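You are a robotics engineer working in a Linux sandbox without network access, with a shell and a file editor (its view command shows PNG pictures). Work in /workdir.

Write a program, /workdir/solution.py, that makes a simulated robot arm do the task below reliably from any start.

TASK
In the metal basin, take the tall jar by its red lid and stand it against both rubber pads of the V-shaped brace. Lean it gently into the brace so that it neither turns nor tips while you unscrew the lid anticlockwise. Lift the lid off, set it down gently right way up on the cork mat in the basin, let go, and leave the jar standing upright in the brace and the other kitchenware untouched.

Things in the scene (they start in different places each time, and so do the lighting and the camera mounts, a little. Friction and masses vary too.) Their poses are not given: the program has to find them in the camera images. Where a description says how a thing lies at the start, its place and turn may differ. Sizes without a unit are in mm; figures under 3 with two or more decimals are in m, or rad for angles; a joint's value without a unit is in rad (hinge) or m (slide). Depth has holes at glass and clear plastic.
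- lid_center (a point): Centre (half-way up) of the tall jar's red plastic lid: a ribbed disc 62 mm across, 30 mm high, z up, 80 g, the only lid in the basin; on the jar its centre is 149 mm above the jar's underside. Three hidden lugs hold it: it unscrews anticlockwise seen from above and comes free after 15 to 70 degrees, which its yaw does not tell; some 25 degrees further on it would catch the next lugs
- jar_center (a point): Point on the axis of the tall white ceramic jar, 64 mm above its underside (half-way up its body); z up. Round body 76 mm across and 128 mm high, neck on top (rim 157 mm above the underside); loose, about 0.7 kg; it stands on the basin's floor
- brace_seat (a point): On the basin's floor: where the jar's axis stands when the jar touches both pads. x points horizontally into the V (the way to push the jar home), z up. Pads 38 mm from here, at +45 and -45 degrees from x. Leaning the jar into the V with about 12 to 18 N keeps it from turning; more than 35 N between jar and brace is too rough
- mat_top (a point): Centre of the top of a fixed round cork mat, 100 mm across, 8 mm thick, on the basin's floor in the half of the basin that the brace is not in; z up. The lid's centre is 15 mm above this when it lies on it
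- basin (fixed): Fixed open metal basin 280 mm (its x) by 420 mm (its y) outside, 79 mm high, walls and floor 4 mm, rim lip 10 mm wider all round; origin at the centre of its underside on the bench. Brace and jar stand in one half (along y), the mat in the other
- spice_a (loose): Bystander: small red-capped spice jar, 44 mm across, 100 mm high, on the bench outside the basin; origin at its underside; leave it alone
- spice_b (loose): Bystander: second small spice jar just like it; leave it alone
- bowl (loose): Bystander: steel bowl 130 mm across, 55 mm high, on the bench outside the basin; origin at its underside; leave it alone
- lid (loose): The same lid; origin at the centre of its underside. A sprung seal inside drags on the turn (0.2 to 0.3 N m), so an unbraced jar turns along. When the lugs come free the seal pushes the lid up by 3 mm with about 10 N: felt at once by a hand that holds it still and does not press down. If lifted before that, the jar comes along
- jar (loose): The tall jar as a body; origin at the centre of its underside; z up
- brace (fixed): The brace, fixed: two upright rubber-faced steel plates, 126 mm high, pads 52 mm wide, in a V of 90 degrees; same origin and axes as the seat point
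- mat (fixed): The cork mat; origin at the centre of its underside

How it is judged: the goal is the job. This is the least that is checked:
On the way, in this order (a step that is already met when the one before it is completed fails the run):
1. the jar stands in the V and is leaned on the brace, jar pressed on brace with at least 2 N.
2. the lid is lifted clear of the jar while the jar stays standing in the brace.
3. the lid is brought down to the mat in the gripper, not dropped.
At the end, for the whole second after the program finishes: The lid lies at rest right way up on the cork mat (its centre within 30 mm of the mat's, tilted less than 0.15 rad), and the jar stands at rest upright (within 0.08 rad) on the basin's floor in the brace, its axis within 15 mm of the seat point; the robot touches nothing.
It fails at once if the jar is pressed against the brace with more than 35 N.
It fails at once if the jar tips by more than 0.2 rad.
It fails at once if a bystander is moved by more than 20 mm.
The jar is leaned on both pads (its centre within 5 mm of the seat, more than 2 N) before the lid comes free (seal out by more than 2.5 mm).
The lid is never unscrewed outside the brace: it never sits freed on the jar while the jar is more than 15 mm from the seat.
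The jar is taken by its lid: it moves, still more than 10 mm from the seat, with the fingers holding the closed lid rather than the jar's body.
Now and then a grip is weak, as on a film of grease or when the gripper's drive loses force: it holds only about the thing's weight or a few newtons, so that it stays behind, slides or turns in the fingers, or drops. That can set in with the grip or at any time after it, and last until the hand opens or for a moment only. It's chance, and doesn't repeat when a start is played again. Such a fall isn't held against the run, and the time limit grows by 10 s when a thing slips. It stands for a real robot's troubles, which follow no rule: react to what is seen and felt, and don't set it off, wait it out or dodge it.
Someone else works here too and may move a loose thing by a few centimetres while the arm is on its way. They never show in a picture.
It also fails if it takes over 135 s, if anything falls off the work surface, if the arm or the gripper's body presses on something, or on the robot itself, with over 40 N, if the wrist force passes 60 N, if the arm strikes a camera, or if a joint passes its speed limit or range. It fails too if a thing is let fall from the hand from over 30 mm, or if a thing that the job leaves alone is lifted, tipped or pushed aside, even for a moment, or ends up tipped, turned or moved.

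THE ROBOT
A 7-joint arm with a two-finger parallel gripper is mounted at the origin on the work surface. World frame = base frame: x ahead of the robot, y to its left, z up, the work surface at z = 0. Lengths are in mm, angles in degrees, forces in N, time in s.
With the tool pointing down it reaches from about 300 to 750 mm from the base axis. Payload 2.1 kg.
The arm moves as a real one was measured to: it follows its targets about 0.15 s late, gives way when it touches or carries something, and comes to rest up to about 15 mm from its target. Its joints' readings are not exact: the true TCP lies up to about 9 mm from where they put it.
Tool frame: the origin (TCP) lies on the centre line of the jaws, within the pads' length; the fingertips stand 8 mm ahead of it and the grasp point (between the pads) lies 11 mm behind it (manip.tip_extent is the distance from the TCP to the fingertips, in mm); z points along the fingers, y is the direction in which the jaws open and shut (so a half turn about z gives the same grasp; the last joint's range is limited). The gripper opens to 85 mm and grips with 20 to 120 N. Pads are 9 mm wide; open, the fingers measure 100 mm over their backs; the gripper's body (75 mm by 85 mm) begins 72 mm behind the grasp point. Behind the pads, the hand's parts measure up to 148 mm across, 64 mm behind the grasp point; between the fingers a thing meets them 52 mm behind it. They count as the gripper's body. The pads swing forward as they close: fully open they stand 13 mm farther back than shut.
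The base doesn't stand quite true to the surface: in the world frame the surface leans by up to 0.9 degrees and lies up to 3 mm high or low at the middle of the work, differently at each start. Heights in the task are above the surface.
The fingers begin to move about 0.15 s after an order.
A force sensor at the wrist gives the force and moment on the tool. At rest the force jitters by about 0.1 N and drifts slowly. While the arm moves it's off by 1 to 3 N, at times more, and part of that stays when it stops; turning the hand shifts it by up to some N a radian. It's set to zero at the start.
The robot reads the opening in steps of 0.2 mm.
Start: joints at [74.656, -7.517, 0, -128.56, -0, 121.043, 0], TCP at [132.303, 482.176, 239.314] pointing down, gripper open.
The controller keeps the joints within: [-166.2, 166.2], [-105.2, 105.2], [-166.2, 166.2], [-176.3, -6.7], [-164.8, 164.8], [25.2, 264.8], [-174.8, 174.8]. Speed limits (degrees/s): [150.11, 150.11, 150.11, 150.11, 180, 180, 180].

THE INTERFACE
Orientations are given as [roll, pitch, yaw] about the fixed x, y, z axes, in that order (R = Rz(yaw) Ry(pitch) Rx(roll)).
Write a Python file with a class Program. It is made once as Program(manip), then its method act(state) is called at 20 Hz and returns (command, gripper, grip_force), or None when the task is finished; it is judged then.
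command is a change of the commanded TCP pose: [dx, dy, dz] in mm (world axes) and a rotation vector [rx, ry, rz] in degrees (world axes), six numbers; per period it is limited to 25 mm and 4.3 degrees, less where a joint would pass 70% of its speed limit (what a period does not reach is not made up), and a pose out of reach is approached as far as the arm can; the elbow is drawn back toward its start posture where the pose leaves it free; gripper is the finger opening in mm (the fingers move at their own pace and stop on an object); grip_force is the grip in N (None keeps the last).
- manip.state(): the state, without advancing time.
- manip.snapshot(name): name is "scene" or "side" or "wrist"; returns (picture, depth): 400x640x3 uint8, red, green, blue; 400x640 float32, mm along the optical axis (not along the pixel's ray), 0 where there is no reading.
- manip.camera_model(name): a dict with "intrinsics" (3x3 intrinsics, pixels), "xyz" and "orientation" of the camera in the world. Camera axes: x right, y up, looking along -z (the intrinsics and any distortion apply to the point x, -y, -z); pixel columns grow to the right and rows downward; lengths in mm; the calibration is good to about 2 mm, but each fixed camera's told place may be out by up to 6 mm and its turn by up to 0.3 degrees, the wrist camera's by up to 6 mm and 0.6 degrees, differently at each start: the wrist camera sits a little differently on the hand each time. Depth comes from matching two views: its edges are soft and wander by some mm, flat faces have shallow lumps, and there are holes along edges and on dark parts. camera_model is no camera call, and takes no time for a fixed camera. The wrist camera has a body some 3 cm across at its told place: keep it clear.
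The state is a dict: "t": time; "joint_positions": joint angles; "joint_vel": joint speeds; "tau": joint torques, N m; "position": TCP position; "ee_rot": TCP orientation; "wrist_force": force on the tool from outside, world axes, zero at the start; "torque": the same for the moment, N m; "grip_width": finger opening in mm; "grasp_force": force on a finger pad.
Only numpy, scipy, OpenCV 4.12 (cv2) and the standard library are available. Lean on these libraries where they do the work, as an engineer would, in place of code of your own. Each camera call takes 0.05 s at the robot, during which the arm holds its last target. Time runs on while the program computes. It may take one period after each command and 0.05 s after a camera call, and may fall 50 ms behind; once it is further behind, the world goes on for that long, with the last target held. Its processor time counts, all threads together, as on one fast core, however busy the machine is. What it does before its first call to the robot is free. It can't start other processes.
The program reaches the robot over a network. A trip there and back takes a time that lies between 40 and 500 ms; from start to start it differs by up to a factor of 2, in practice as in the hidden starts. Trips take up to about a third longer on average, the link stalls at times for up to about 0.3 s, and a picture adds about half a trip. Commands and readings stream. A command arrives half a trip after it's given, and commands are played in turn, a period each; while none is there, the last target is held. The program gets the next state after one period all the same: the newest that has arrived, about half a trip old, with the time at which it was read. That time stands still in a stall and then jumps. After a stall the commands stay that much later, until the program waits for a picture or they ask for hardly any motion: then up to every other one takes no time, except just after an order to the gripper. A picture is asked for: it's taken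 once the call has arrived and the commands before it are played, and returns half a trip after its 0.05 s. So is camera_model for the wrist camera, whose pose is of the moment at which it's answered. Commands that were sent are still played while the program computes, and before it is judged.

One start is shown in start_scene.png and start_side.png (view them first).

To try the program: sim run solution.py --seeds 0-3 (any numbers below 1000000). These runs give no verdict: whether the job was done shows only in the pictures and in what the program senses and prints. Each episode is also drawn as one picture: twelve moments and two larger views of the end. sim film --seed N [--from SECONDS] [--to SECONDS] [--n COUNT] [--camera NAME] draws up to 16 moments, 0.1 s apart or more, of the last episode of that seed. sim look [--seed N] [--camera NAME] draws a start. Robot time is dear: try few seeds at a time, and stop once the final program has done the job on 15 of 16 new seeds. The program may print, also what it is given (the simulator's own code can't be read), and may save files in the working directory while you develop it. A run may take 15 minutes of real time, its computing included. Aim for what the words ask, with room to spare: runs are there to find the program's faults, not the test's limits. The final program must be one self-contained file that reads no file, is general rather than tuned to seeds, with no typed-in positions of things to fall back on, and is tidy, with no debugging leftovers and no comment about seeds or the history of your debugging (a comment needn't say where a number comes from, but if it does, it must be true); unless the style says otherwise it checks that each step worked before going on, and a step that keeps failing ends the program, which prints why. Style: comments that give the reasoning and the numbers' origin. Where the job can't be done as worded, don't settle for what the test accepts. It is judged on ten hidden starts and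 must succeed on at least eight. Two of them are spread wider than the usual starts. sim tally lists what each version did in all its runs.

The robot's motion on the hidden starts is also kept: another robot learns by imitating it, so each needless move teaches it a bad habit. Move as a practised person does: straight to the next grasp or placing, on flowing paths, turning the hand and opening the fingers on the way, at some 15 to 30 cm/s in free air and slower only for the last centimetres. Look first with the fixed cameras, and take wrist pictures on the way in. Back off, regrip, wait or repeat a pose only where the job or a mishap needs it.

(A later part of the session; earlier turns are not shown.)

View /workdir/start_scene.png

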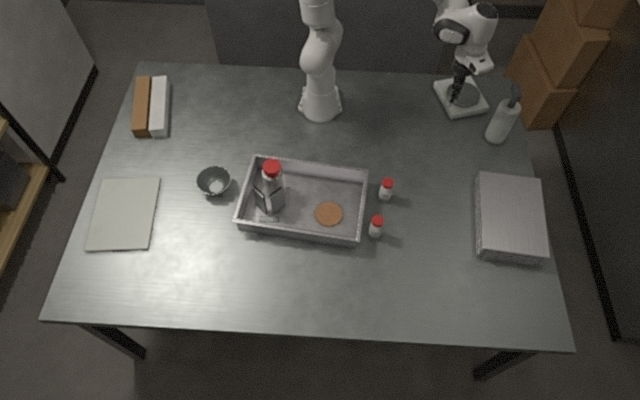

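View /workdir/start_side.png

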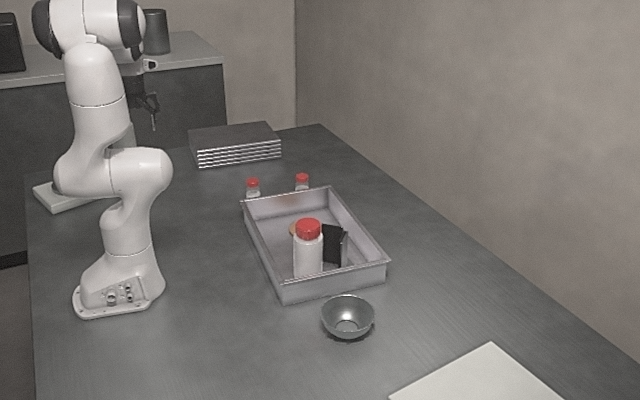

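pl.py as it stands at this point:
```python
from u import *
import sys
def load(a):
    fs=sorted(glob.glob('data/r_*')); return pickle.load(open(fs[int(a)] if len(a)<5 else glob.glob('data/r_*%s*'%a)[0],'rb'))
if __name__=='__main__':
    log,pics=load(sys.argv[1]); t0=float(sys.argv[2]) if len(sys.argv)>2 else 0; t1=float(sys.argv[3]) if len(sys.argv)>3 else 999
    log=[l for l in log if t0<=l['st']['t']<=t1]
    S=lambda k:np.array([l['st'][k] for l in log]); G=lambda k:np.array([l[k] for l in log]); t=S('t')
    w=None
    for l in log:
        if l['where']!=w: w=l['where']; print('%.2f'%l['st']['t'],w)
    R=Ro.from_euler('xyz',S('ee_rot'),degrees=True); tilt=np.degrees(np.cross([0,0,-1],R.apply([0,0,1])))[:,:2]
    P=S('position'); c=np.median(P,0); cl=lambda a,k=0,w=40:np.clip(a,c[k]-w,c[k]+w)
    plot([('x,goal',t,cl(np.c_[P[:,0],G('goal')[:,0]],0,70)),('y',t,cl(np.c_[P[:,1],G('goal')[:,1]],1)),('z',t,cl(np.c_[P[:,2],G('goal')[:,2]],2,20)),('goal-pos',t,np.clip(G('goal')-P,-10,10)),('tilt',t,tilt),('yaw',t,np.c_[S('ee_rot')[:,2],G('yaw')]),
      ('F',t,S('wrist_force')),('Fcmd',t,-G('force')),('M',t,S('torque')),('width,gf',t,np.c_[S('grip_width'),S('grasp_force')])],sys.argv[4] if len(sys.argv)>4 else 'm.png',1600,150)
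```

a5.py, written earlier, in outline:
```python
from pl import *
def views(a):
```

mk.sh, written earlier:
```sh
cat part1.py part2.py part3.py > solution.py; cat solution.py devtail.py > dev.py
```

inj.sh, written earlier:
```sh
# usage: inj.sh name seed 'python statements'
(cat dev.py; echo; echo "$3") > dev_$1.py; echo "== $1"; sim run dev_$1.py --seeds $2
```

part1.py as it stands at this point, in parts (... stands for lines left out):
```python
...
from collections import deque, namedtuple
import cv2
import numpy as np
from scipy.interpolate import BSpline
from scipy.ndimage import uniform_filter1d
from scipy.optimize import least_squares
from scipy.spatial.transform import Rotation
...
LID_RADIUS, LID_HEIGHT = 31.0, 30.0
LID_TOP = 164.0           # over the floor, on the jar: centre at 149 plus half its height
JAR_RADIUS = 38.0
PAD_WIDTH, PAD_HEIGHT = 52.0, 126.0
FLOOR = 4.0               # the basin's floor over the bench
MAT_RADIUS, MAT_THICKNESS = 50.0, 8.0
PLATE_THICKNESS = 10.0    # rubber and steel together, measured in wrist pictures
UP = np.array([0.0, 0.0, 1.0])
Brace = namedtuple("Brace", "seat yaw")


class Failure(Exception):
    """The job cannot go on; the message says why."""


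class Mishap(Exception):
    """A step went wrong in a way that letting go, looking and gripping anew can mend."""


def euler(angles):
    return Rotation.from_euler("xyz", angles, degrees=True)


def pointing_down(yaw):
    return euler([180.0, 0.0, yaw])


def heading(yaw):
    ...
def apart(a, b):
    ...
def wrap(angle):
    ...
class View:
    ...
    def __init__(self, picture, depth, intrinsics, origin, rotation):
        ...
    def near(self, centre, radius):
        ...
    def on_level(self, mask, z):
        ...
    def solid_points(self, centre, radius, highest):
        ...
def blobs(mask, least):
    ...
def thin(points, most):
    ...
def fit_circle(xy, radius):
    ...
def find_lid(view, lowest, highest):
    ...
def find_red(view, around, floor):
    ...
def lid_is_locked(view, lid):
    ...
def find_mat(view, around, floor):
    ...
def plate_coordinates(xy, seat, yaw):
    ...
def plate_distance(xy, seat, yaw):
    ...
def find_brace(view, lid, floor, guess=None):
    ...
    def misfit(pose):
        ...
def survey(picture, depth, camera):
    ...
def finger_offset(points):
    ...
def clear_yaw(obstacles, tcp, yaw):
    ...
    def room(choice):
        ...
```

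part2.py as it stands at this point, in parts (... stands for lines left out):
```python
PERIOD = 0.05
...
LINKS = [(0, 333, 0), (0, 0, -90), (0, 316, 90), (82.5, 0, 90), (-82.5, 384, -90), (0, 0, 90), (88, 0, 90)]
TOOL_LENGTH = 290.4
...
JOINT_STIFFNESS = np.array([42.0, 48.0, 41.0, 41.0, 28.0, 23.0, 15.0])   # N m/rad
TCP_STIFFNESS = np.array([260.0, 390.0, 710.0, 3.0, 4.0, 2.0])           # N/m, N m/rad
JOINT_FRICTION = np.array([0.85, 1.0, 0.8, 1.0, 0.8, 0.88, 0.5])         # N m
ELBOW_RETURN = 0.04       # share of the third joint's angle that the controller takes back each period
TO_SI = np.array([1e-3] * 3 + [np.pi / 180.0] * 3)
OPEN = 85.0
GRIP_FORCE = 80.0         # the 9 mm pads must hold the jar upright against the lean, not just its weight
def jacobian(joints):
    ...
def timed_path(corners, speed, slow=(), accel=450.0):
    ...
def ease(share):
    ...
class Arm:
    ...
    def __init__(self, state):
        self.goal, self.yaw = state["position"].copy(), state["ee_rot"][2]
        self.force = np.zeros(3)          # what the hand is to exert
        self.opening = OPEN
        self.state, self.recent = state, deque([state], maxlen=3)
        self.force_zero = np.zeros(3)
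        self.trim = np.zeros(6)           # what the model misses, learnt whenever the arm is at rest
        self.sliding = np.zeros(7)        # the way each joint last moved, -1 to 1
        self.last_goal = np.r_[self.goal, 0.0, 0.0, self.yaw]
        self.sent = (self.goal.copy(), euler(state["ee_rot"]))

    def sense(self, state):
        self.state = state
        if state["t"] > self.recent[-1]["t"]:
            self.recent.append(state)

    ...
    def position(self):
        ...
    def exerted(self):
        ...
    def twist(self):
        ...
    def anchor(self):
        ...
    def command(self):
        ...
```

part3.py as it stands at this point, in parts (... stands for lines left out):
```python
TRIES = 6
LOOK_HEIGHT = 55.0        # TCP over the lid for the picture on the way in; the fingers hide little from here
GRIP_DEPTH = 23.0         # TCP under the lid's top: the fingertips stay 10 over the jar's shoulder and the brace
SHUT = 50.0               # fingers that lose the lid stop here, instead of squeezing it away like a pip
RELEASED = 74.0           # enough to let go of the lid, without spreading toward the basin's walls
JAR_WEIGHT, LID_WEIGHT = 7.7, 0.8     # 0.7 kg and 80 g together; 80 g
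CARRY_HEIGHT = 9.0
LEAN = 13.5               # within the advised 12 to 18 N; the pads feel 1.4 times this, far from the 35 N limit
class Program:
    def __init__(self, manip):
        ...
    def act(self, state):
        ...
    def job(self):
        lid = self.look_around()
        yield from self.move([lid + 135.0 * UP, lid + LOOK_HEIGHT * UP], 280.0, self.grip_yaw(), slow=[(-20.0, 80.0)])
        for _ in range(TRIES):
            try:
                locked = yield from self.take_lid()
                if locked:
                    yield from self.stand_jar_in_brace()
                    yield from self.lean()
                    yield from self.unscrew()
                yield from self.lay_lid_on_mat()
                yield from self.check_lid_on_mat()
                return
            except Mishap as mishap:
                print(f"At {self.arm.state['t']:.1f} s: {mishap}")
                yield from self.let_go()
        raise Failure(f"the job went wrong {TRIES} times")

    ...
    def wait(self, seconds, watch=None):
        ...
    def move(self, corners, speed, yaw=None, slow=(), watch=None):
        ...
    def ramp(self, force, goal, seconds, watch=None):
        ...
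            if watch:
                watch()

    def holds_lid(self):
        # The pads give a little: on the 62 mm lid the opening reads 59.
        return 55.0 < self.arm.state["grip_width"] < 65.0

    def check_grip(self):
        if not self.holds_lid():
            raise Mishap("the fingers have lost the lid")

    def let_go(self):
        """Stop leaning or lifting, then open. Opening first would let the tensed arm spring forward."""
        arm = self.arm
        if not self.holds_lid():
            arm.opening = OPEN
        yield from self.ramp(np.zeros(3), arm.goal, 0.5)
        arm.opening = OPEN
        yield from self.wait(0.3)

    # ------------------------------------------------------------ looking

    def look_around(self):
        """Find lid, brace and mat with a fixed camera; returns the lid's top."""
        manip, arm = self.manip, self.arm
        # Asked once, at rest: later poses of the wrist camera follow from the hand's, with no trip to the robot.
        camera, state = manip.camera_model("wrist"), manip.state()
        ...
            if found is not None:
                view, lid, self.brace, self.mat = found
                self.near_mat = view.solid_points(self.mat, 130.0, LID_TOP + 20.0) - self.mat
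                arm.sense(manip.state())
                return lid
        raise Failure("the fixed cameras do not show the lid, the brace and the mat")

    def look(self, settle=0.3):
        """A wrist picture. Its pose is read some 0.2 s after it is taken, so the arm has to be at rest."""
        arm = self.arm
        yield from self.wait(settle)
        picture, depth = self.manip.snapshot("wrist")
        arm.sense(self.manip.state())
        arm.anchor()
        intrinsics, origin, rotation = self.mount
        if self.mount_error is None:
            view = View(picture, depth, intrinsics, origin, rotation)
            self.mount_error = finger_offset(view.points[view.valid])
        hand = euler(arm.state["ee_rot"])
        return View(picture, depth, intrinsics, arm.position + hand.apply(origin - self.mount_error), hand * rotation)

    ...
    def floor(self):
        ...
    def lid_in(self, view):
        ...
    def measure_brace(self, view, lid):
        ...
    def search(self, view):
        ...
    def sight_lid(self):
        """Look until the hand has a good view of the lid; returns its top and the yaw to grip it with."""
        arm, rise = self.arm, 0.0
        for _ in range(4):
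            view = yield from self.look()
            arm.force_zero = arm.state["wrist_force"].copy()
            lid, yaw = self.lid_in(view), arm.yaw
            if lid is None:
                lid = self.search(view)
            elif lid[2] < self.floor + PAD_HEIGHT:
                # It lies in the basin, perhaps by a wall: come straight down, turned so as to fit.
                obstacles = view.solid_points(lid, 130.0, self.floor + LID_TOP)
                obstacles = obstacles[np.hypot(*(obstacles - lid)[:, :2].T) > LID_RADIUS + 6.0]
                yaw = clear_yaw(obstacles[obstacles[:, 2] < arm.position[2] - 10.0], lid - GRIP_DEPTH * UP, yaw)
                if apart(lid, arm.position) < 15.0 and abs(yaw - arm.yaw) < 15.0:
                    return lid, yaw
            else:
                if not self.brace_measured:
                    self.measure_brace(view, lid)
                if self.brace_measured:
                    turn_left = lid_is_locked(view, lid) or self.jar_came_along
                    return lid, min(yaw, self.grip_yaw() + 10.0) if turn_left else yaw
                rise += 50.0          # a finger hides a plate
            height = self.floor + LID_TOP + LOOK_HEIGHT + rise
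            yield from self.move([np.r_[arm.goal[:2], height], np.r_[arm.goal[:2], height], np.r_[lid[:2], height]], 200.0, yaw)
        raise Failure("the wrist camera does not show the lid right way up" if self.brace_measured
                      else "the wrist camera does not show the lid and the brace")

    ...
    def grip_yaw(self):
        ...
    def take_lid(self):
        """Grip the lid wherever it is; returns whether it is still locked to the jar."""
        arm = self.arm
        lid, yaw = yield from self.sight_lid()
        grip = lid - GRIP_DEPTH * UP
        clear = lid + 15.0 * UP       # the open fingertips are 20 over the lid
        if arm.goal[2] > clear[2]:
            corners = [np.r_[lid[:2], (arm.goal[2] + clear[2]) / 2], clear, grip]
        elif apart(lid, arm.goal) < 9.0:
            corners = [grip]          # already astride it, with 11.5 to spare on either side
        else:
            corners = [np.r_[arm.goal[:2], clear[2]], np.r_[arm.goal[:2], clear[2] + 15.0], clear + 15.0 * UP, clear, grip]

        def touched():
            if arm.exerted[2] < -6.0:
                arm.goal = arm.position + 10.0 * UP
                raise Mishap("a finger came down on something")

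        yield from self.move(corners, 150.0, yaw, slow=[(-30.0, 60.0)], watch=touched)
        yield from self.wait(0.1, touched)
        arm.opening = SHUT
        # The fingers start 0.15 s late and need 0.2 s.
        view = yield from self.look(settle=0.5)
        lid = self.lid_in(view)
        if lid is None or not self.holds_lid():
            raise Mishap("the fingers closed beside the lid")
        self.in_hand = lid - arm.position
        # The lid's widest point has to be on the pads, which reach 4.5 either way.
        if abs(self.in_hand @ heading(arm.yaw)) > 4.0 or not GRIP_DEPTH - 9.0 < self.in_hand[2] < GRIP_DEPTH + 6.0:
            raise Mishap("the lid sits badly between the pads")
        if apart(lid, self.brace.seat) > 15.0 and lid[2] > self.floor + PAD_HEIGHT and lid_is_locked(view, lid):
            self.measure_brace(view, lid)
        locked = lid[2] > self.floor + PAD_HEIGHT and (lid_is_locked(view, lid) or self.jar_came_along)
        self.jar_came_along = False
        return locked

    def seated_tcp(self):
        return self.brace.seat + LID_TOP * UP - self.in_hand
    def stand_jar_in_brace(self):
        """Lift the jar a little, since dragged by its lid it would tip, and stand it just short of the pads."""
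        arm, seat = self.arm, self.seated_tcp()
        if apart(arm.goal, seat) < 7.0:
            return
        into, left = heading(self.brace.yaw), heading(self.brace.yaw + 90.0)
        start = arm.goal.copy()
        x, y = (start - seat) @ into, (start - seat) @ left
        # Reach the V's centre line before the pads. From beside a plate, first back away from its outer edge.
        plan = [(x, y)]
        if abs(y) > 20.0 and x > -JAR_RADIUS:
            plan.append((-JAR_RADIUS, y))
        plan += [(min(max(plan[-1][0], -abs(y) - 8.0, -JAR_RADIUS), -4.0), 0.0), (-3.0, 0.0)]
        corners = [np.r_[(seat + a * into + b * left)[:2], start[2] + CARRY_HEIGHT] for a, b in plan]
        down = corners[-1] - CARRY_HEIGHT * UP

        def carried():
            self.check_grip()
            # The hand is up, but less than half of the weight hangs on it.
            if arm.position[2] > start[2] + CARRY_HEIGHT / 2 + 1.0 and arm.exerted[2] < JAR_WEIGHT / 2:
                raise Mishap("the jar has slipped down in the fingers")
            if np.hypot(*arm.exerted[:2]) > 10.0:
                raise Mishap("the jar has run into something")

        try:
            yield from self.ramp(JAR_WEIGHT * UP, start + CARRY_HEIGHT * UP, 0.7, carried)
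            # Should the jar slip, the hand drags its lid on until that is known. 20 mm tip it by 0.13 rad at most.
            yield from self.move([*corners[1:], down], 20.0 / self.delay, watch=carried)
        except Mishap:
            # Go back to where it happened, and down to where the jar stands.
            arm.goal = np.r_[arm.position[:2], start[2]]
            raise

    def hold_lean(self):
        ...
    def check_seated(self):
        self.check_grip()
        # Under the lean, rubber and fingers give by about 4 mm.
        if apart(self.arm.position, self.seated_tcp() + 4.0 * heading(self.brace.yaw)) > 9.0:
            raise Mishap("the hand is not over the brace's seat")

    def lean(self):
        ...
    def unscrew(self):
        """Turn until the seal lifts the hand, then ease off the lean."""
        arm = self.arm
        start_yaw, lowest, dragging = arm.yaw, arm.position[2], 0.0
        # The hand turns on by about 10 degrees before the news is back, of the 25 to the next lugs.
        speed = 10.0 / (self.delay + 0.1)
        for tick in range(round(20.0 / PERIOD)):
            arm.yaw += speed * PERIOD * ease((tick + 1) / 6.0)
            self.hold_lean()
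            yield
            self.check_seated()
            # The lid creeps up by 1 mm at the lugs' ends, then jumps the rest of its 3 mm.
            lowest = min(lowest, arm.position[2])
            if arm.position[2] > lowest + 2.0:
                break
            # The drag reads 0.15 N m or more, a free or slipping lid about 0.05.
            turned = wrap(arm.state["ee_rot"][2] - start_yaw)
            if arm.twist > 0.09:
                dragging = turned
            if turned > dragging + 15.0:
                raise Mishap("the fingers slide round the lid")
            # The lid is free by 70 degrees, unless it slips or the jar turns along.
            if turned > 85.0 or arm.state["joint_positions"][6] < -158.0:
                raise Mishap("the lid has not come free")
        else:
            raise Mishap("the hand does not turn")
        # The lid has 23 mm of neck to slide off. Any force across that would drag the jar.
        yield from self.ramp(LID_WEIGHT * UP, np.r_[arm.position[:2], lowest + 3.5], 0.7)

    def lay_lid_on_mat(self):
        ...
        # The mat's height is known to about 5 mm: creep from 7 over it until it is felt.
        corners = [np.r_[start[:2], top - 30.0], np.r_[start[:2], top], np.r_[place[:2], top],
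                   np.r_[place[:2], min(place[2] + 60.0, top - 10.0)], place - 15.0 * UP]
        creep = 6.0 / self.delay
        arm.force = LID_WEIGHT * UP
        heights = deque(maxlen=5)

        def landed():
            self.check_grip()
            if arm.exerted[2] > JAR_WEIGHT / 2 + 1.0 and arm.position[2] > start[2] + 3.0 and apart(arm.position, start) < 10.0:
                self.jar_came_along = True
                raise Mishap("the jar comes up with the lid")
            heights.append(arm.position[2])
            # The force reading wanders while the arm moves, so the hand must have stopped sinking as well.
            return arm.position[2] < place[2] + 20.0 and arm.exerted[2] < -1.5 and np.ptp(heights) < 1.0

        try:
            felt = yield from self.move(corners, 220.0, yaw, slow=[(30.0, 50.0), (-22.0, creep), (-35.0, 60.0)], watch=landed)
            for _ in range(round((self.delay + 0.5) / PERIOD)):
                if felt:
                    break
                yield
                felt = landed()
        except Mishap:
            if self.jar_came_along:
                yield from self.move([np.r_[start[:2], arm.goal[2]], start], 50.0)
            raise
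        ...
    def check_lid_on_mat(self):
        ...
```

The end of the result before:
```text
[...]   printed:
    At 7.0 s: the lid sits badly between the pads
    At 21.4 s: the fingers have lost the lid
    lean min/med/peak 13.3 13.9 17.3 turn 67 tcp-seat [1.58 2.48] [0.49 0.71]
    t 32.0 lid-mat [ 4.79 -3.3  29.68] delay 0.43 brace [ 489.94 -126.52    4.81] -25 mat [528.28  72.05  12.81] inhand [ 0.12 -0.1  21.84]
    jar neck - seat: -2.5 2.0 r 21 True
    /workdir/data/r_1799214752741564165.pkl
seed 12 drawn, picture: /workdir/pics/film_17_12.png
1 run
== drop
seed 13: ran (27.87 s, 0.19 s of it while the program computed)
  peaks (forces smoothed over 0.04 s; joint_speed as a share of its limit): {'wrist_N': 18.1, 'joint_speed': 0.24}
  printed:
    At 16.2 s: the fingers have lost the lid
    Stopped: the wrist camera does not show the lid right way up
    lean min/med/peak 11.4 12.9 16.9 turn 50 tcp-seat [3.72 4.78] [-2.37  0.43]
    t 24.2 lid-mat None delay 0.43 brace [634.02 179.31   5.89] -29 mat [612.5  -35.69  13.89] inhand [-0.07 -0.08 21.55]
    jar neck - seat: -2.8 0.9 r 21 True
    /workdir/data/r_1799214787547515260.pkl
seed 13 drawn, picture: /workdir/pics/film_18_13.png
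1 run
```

```bash
cd /workdir; python3 pl.py 27095867764 4 22 m.png; python3 pl.py 05204230548 4 60 m1.png; cat > wp.py <<'E'
from pl import *
log,pics=load(sys.argv[1]); ps=[p for p in pics if p[:2]==('pic','wrist')]
ims=[cv2.putText(cv2.resize(p[2][0][...,::-1],None,fx=.75,fy=.75),'%.1f'%p[3]['t'],(5,20),0,.7,(0,255,255),2) for p in ps]
while len(ims)%4: ims.append(ims[0]*0)
cv2.imwrite(sys.argv[2],np.vstack([np.hstack(ims[i:i+4]) for i in range(0,len(ims),4)]))
E
python3 wp.py 05204230548 m2.png; python3 wp.py 87547515260 m3.png
```

View /workdir/m.png

View /workdir/m1.png

View /workdir/m2.png

View /workdir/m3.png

```text
4.00 job/job/move
4.51 job/job/take_lid/sight_lid/sight_lid/look/wait
4.79 job/job/take_lid/move
7.16 job/job/take_lid/wait
7.26 job/job/take_lid/look/wait
7.77 job/job/stand_jar_in_brace/ramp
9.20 job/job/stand_jar_in_brace/move
10.28 job/job/let_go/ramp
10.78 job/job/let_go/wait
11.09 job/job/take_lid/sight_lid/sight_lid/look/wait
11.38 job/job/take_lid/move
12.53 job/job/take_lid/wait
12.65 job/job/take_lid/look/wait
13.15 job/job/stand_jar_in_brace/ramp
14.57 job/job/stand_jar_in_brace/move
14.93 job/job/let_go/ramp
15.43 job/job/let_go/wait
15.72 job/job/take_lid/sight_lid/sight_lid/look/wait
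16.02 job/job/take_lid/move
17.16 job/job/take_lid/wait
17.25 job/job/take_lid/look/wait
17.75 job/job/stand_jar_in_brace/ramp
19.17 job/job/stand_jar_in_brace/move
20.57 job/job/lean/ramp
21.77 job/job/lean/wait
4.03 job/job/move
4.17 job/job/take_lid/sight_lid/sight_lid/look/wait
4.47 job/job/take_lid/move
6.56 job/job/take_lid/wait
6.64 job/job/take_lid/look/wait
7.16 job/job/let_go/ramp
8.35 job/job/let_go/wait
8.63 job/job/take_lid/sight_lid/sight_lid/look/wait
8.94 job/job/take_lid/move
11.38 job/job/take_lid/wait
11.47 job/job/take_lid/look/wait
11.97 job/job/let_go/ramp
13.24 job/job/let_go/wait
13.55 job/job/take_lid/sight_lid/sight_lid/look/wait
13.85 job/job/take_lid/move
15.24 job/job/take_lid/wait
15.35 job/job/take_lid/look/wait
15.87 job/job/stand_jar_in_brace/ramp
17.34 job/job/stand_jar_in_brace/move
17.59 job/job/let_go/ramp
18.09 job/job/let_go/wait
18.38 job/job/take_lid/sight_lid/sight_lid/look/wait
18.67 job/job/take_lid/move
19.82 job/job/take_lid/wait
19.93 job/job/take_lid/look/wait
20.41 job/job/stand_jar_in_brace/ramp
21.88 job/job/stand_jar_in_brace/move
23.97 job/job/lean/ramp
25.18 job/job/lean/wait
25.63 job/job/unscrew
28.43 job/job/unscrew/ramp
29.12 job/job/lay_lid_on_mat/move
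33.76 job/job/lay_lid_on_mat/ramp
34.16 job/job/lay_lid_on_mat/move
35.27 job/job/check_lid_on_mat/look/wait
35.43 job/job/let_go/ramp
36.67 job/job/let_go/wait
36.97 job/job/take_lid/sight_lid/sight_lid/look/wait
37.27 job/job/take_lid/sight_lid/sight_lid/move
41.44 job/job/take_lid/sight_lid/sight_lid/look/wait
41.73 job/job/take_lid/move
43.86 job/job/take_lid/wait
43.94 job/job/take_lid/look/wait
44.45 job/job/lean/ramp
46.39 job/job/lean/wait
46.85 job/job/unscrew
49.66 job/job/unscrew/ramp
50.36 job/job/lay_lid_on_mat/move
54.81 job/job/lay_lid_on_mat/ramp
55.21 job/job/lay_lid_on_mat/move
56.31 job/job/check_lid_on_mat/look/wait
56.46 job/move
59.94 job/look/wait
```

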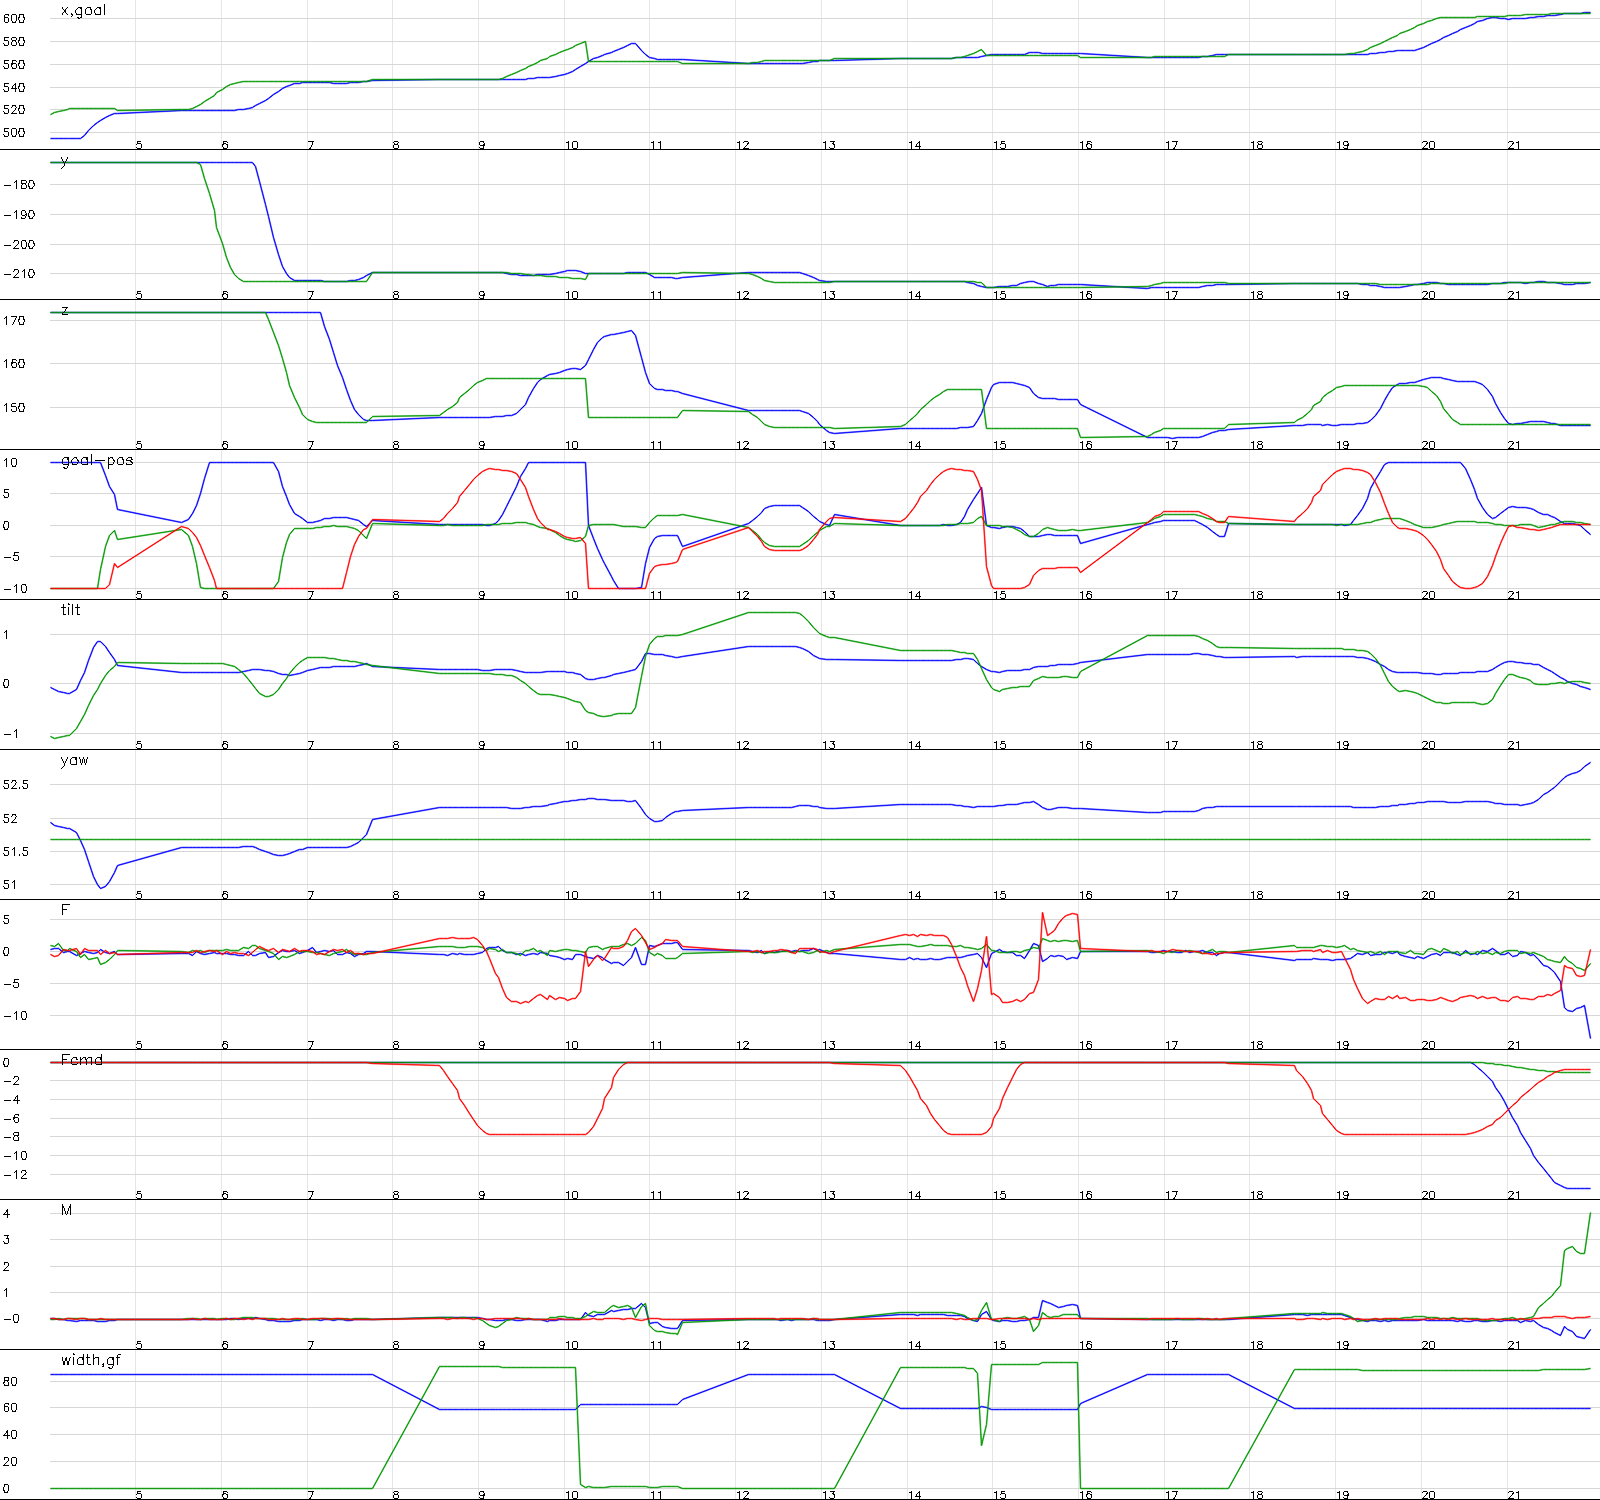

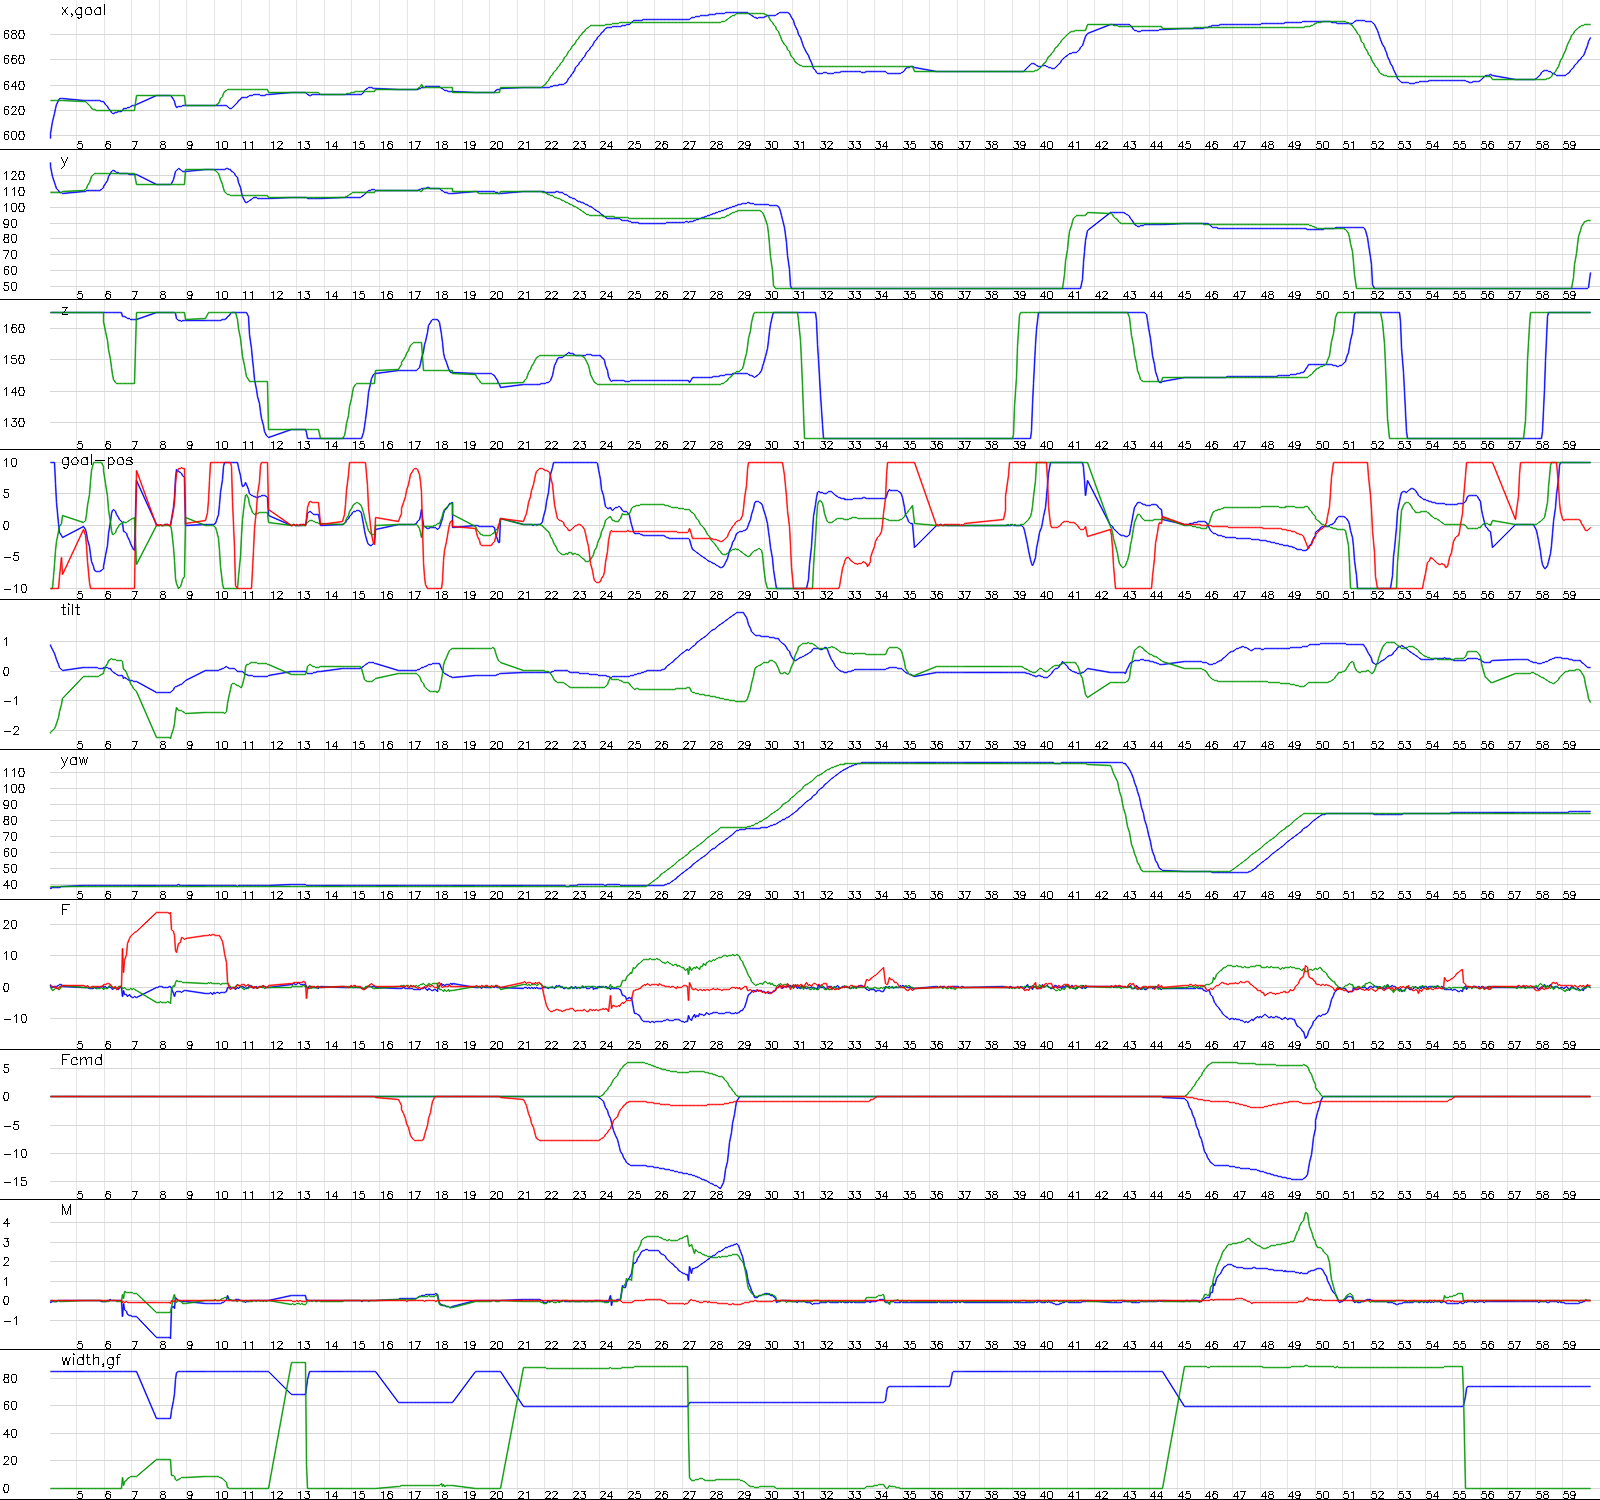

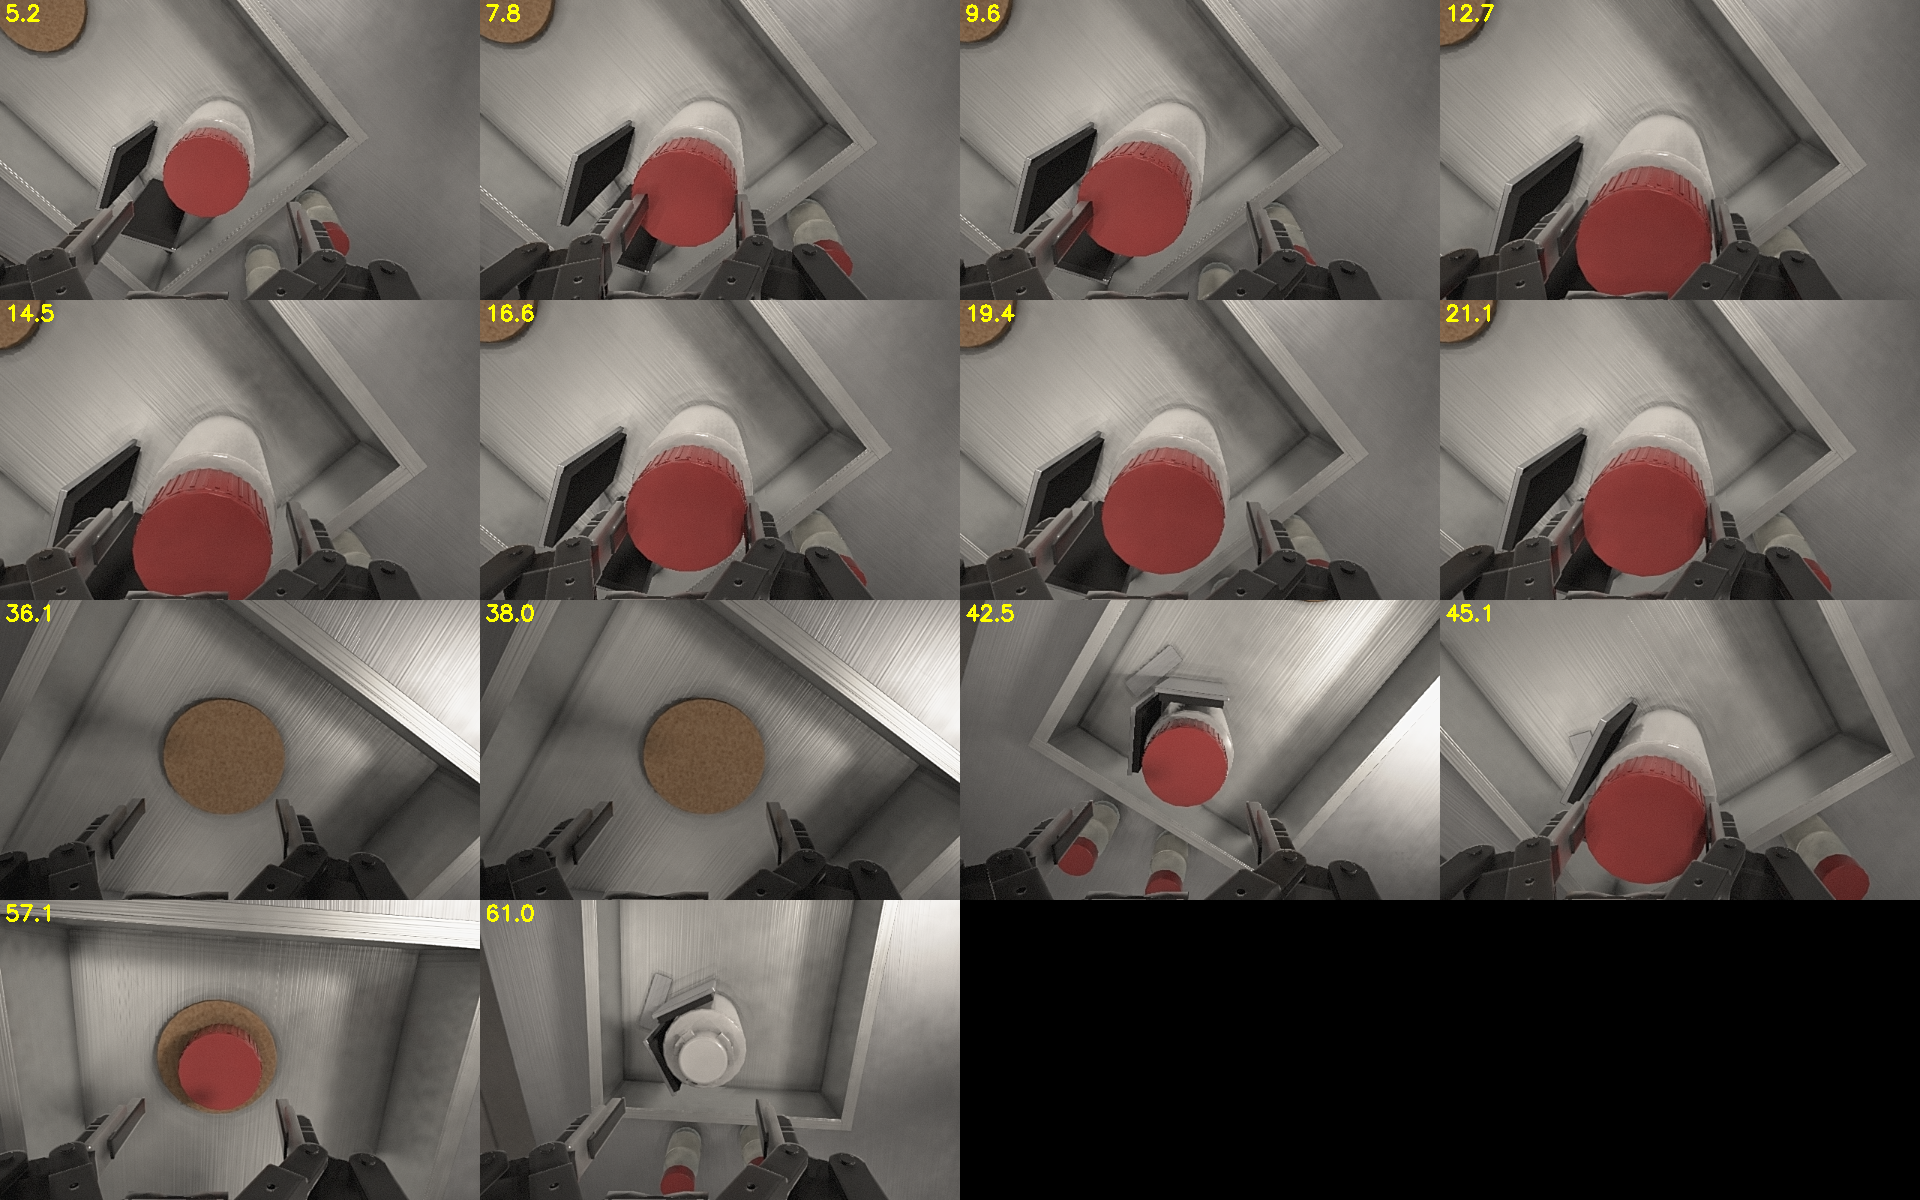

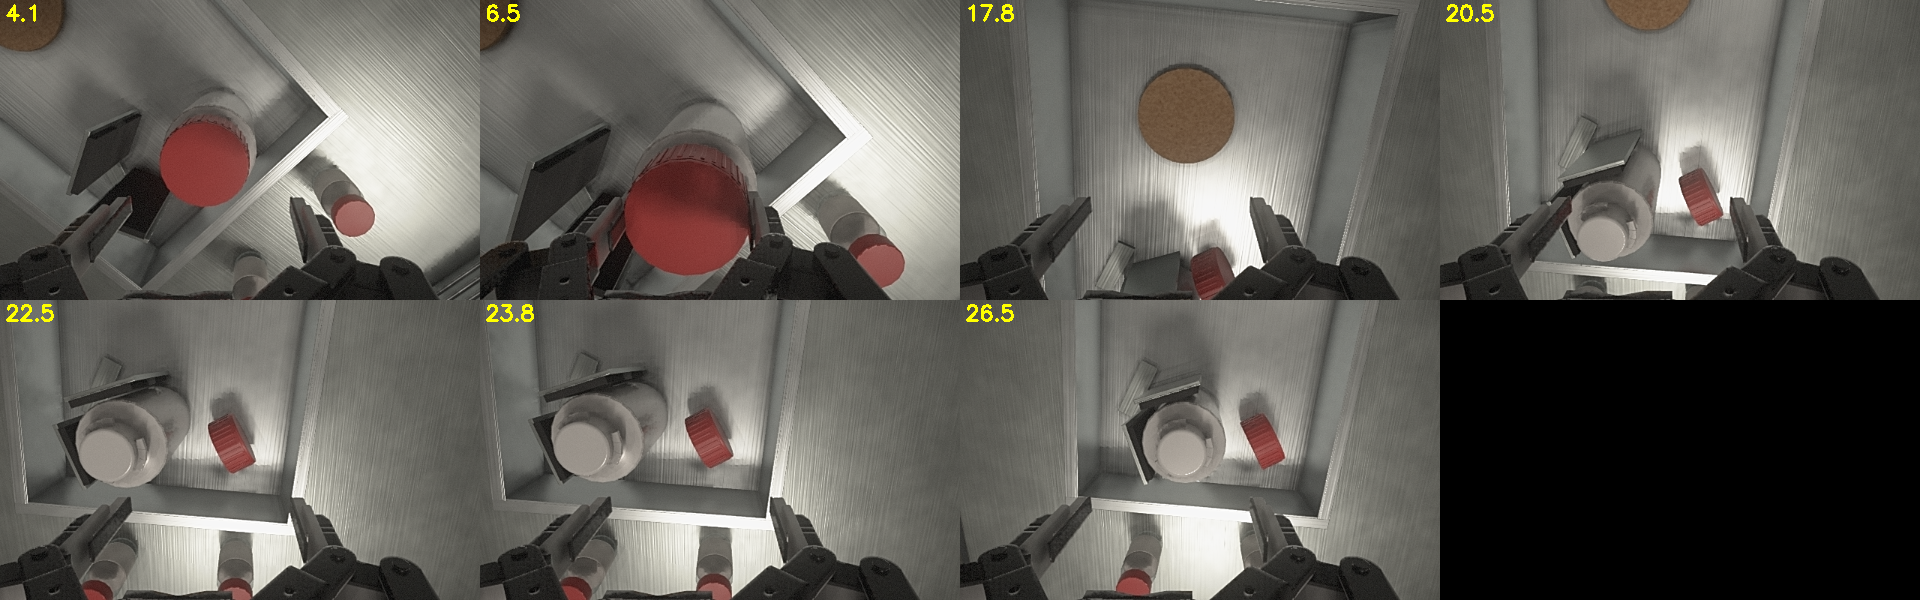

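```bash
cd /workdir; python3 - <<'E'
def sub(s,a,b):
    assert s.count(a)==1,(s.count(a),a); return s.replace(a,b)
s=open('part1.py').read()
s=sub(s,'''can mend."""
''','''can mend."""

    def __init__(self, what, back_to=None):
        super().__init__(what)
        self.back_to = back_to    # where the hand should be when it opens, if not where it was heading
''')
open('part1.py','w').write(s)
s=open('part2.py').read()
s=sub(s,'''        if state["t"] > self.recent[-1]["t"]:
            self.recent.append(state)
''','''        if state["t"] > self.recent[-1]["t"]:
            self.recent = [old for old in self.recent if old["t"] > state["t"] - 0.13] + [state]
''')
s=sub(s,"state, deque([state], maxlen=3)","state, [state]    # readings are averaged over three periods")
open('part2.py','w').write(s)
s=open('part3.py').read()
s=sub(s,"yield from self.let_go()","yield from self.let_go(mishap.back_to)")
a=s.index("    def check_grip"); b=s.index("    # ------------------------------------------------------------ looking")
s=s[:a]+'''    def grip_is_slack(self):
        return all(state["grasp_force"] < GRIP_FORCE / 4 for state in self.arm.recent)

    def check_grip(self):
        if not self.holds_lid():
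            raise Mishap("the fingers have lost the lid")
        if self.grip_is_slack():
            raise Mishap("the grip has gone slack")

    def let_go(self, back_to):
        """Stop leaning or lifting, then open. Opening first would let the tensed arm spring forward."""
        arm = self.arm
        if arm.opening == SHUT:
            if not self.holds_lid():
                arm.opening = OPEN
            yield from self.ramp(np.zeros(3), arm.goal if back_to is None else back_to, 0.4)
        elif back_to is not None:
            yield from self.ramp(np.zeros(3), back_to, 0.4)
        arm.opening = OPEN
        yield from self.wait(0.2)

'''+s[b:]
s=sub(s,'''    def look(self, settle=0.3):''','''    def look(self, settle=0.3, watch=None):''')
s=sub(s,'''        yield from self.wait(settle)
''','''        yield from self.wait(settle, watch)
''')
s=sub(s,'''        arm.anchor()
        intr''','''        if watch:
            watch()
        # An arm that is held up by something says nothing about its own errors, or about the force sensor's.
        if np.linalg.norm(arm.exerted) < 5.0:
            arm.anchor()
            if arm.opening != SHUT:
                arm.force_zero = arm.state["wrist_force"].copy()
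        intr''')
s=sub(s,'''            arm.force_zero = arm.state["wrist_force"].copy()
            lid, yaw = self.lid_in(view), arm.yaw
            if lid is None:
                lid = self.search(view)
''','''            lid, yaw = self.lid_in(view), arm.yaw
            if lid is None:
                lid = self.search(view)
                if apart(lid, arm.position) < 10.0 and arm.position[2] > self.floor + LID_TOP + 30.0:
                    break             # this was already the best view of it
''')
s=sub(s,'''            yield from self.move([np.r_[arm.goal[:2], height], np.r_[arm.goal[:2], height], np.r_[lid[:2], height]], 200.0, yaw)
''','''            upward = [np.r_[arm.goal[:2], z] for z in (height - 30.0, height) if z > arm.goal[2] + 5.0]
            yield from self.move([*upward, np.r_[lid[:2], height]], 200.0, yaw, slow=[(-15.0, 80.0)])
''')
s=sub(s,'''            if arm.exerted[2] < -6.0:
                arm.goal = arm.position + 10.0 * UP
                raise Mishap("a finger came down on something")
''','''            if arm.exerted[2] < -6.0 and arm.position[2] > grip[2] + 6.0:
                raise Mishap("a finger came down on something", back_to=arm.position + 25.0 * UP)
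''')
s=sub(s,"self.look(settle=0.5)","self.look(0.5, touched)")
s=sub(s,'''        self.in_hand = lid - arm.position
''','''        self.check_grip()
        self.in_hand = lid - arm.position
''')
s=sub(s,'''        if apart(lid, self.brace.seat) > 15.0 and lid[2] > self.floor + PAD_HEIGHT and lid_is_locked(view, lid):
            self.measure_brace(view, lid)
        locked = lid[2] > self.floor + PAD_HEIGHT and (lid_is_locked(view, lid) or self.jar_came_along)
        self.jar_came_along = False
        return locked
''','''        locked = lid[2] > self.floor + PAD_HEIGHT and (lid_is_locked(view, lid) or self.jar_came_along)
        self.jar_came_along = False
        if locked and apart(lid, self.brace.seat) > 15.0:
            self.measure_brace(view, lid)     # closer than before, and with the arm fully at rest
        return locked
''')
s=sub(s,'''        except Mishap:
            # Go back to where it happened, and down to where the jar stands.
            arm.goal = np.r_[arm.position[:2], start[2]]
            raise
''','''        except Mishap as mishap:
            # Back to where it happened, and down to where the jar stands.
            mishap.back_to = np.r_[arm.position[:2], start[2]]
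            raise
''')
s=sub(s,'''            lowest = min(lowest, arm.position[2])
            if arm.position[2] > lowest + 2.0:
                break
''','''            # Fingers that slide may rise too, but without being pushed.
            lowest = min(lowest, arm.position[2])
            pushes.append(-arm.exerted[2])
            if arm.position[2] > lowest + 2.0 and max(pushes) > 1.5:
                break
''')
s=sub(s,'''        start_yaw, lowest, dragging = arm.yaw, arm.position[2], 0.0
''','''        start_yaw, lowest, dragging, pushes = arm.yaw, arm.position[2], 0.0, deque(maxlen=10)
''')
s=sub(s,'''        def landed():
            self.check_grip()
''','''        def landed():
            # Even a slack grip may hold 80 g, and the mat is the best place to open it: go on while the lid is there.
            if not self.holds_lid():
                raise Mishap("the lid has slipped out of the fingers", back_to=arm.goal + 10.0 * UP)
''')
open('part3.py','w').write(s)
E
sh mk.sh
cat > a6.py <<'E'
from a5 import *
for f in sorted(glob.glob('data/r_*')):
    log,S,V=views(f[-14:-4]); l=find_lid(V[0],120,250); b=find_brace(V[0],l,l[2]-164,S[2]); l2=find_lid(V[1],120,250)
    d=(l-b.seat); u=heading(b.yaw); w=heading(b.yaw+90)
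    print(f[-14:-4],'moved',((l-b.seat)-(S[1]-S[2].seat))[:2],'later',None if l2 is None else (l2-l),'rel',np.array([d@u,d@w]),'dyaw %.1f'%(b.yaw-S[2].yaw),'shift',b.seat-S[2].seat)
E
python3 a6.py
sh inj.sh land 14 "SIGHT_OFF=(0,22); FAULT=('lay_lid_on_mat',48,68.0,6)"
```

```text
6337802006 moved [-2.2  2.4] later [-1.2  1.1 -4.8] rel [-64.5   2.4] dyaw -1.3 shift [ 3.6 -8.3  5.2]
0845248907 moved [-8.6  7.4] later [-1.2  1.1 -0.9] rel [-63.2   5. ] dyaw -3.1 shift [  5.5 -20.1  -0.4]
4932446816 moved [-10.    3.3] later [ 0.4 -0.1 -0.1] rel [-50.2 -18.6] dyaw -3.0 shift [ 16.1 -10.2   2.2]
7533652701 moved [-6.7  1.6] later [0.6 1.7 0.2] rel [-65.8  11.8] dyaw -0.6 shift [  4.  -12.1  -0.5]
5883165157 moved [-4.6  3.9] later [ 0.9  0.7 -0.6] rel [-68.7  -4.2] dyaw -0.3 shift [16.  -7.4  4. ]
7700648298 moved [-4.9  2.4] later [1.3 1.3 0.3] rel [-62.9  11.4] dyaw -2.7 shift [ 14.1 -10.2   3.5]
9556852548 moved [-4.   2.2] later [ 1.2  0.8 -0.8] rel [-75.9  19.3] dyaw 2.2 shift [  0.6 -11.6   3.4]
0209102279 moved [-5.3  1.6] later [-1.1  1.4 -0.1] rel [-62.5  16.8] dyaw 1.9 shift [ 8.8 -1.5  0.1]
9977067545 moved [-7.9 -1.5] later [ 1.3  0.1 -0.4] rel [-70.1 -13.6] dyaw -0.0 shift [-1.5 -1.9  1. ]
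1012355003 moved [-9.3 -2.5] later [ 1.1  1.9 -1. ] rel [-74.6  14.9] dyaw -3.9 shift [  5.8 -15.1   1.5]
7095867764 moved [-6.2 -1.1] later [-0.3 -0.  -1. ] rel [-58.5  11.2] dyaw -2.1 shift [ -0.3 -14.6   1.6]
5204230548 moved [-4.9  1. ] later [ 0.3  6.1 -0.4] rel [-56.6 -10.4] dyaw -0.1 shift [11.  -5.8 -2.5]
2741564165 moved [-9.1  1.8] later [2.  1.8 0.1] rel [-73.5 -11.5] dyaw -2.2 shift [ 3.1 -9.1  0.8]
7547515260 moved [-4.7 -4.4] later [0.8 1.3 0.2] rel [-72.6  -4. ] dyaw -3.1 shift [ 6.1 -5.2  1.6]
== land
seed 14: ran (55.9 s, 0.69 s of it while the program computed)
  peaks (forces smoothed over 0.04 s; joint_speed as a share of its limit): {'wrist_N': 16.27, 'joint_speed': 0.34}
  printed:
    At 6.2 s: a finger came down on something
    At 22.1 s: the lid has slipped out of the fingers
    At 33.1 s: the lid is not lying on the middle of the mat
    At 38.9 s: the lid is not lying on the middle of the mat
    At 44.7 s: the lid is not lying on the middle of the mat
    At 50.5 s: the lid is not lying on the middle of the mat
    Stopped: the job went wrong 6 times
    lean min/med/peak 11.5 12.4 15.7 turn 58 tcp-seat [1.61 4.21] [-1.4  -0.01]
    t 50.7 lid-mat [-12.72 -22.51  31.44] delay 0.50 brace [677.9  183.14   5.2 ] 14 mat [661.27 -38.24  13.2 ] inhand [ 0.79  1.31 24.15]
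    jar neck - seat: -0.8 1.5 r 21 True
    /workdir/data/r_1799214946038195944.pkl
seed 14 drawn, picture: /workdir/pics/film_19_14.png
1 run
```

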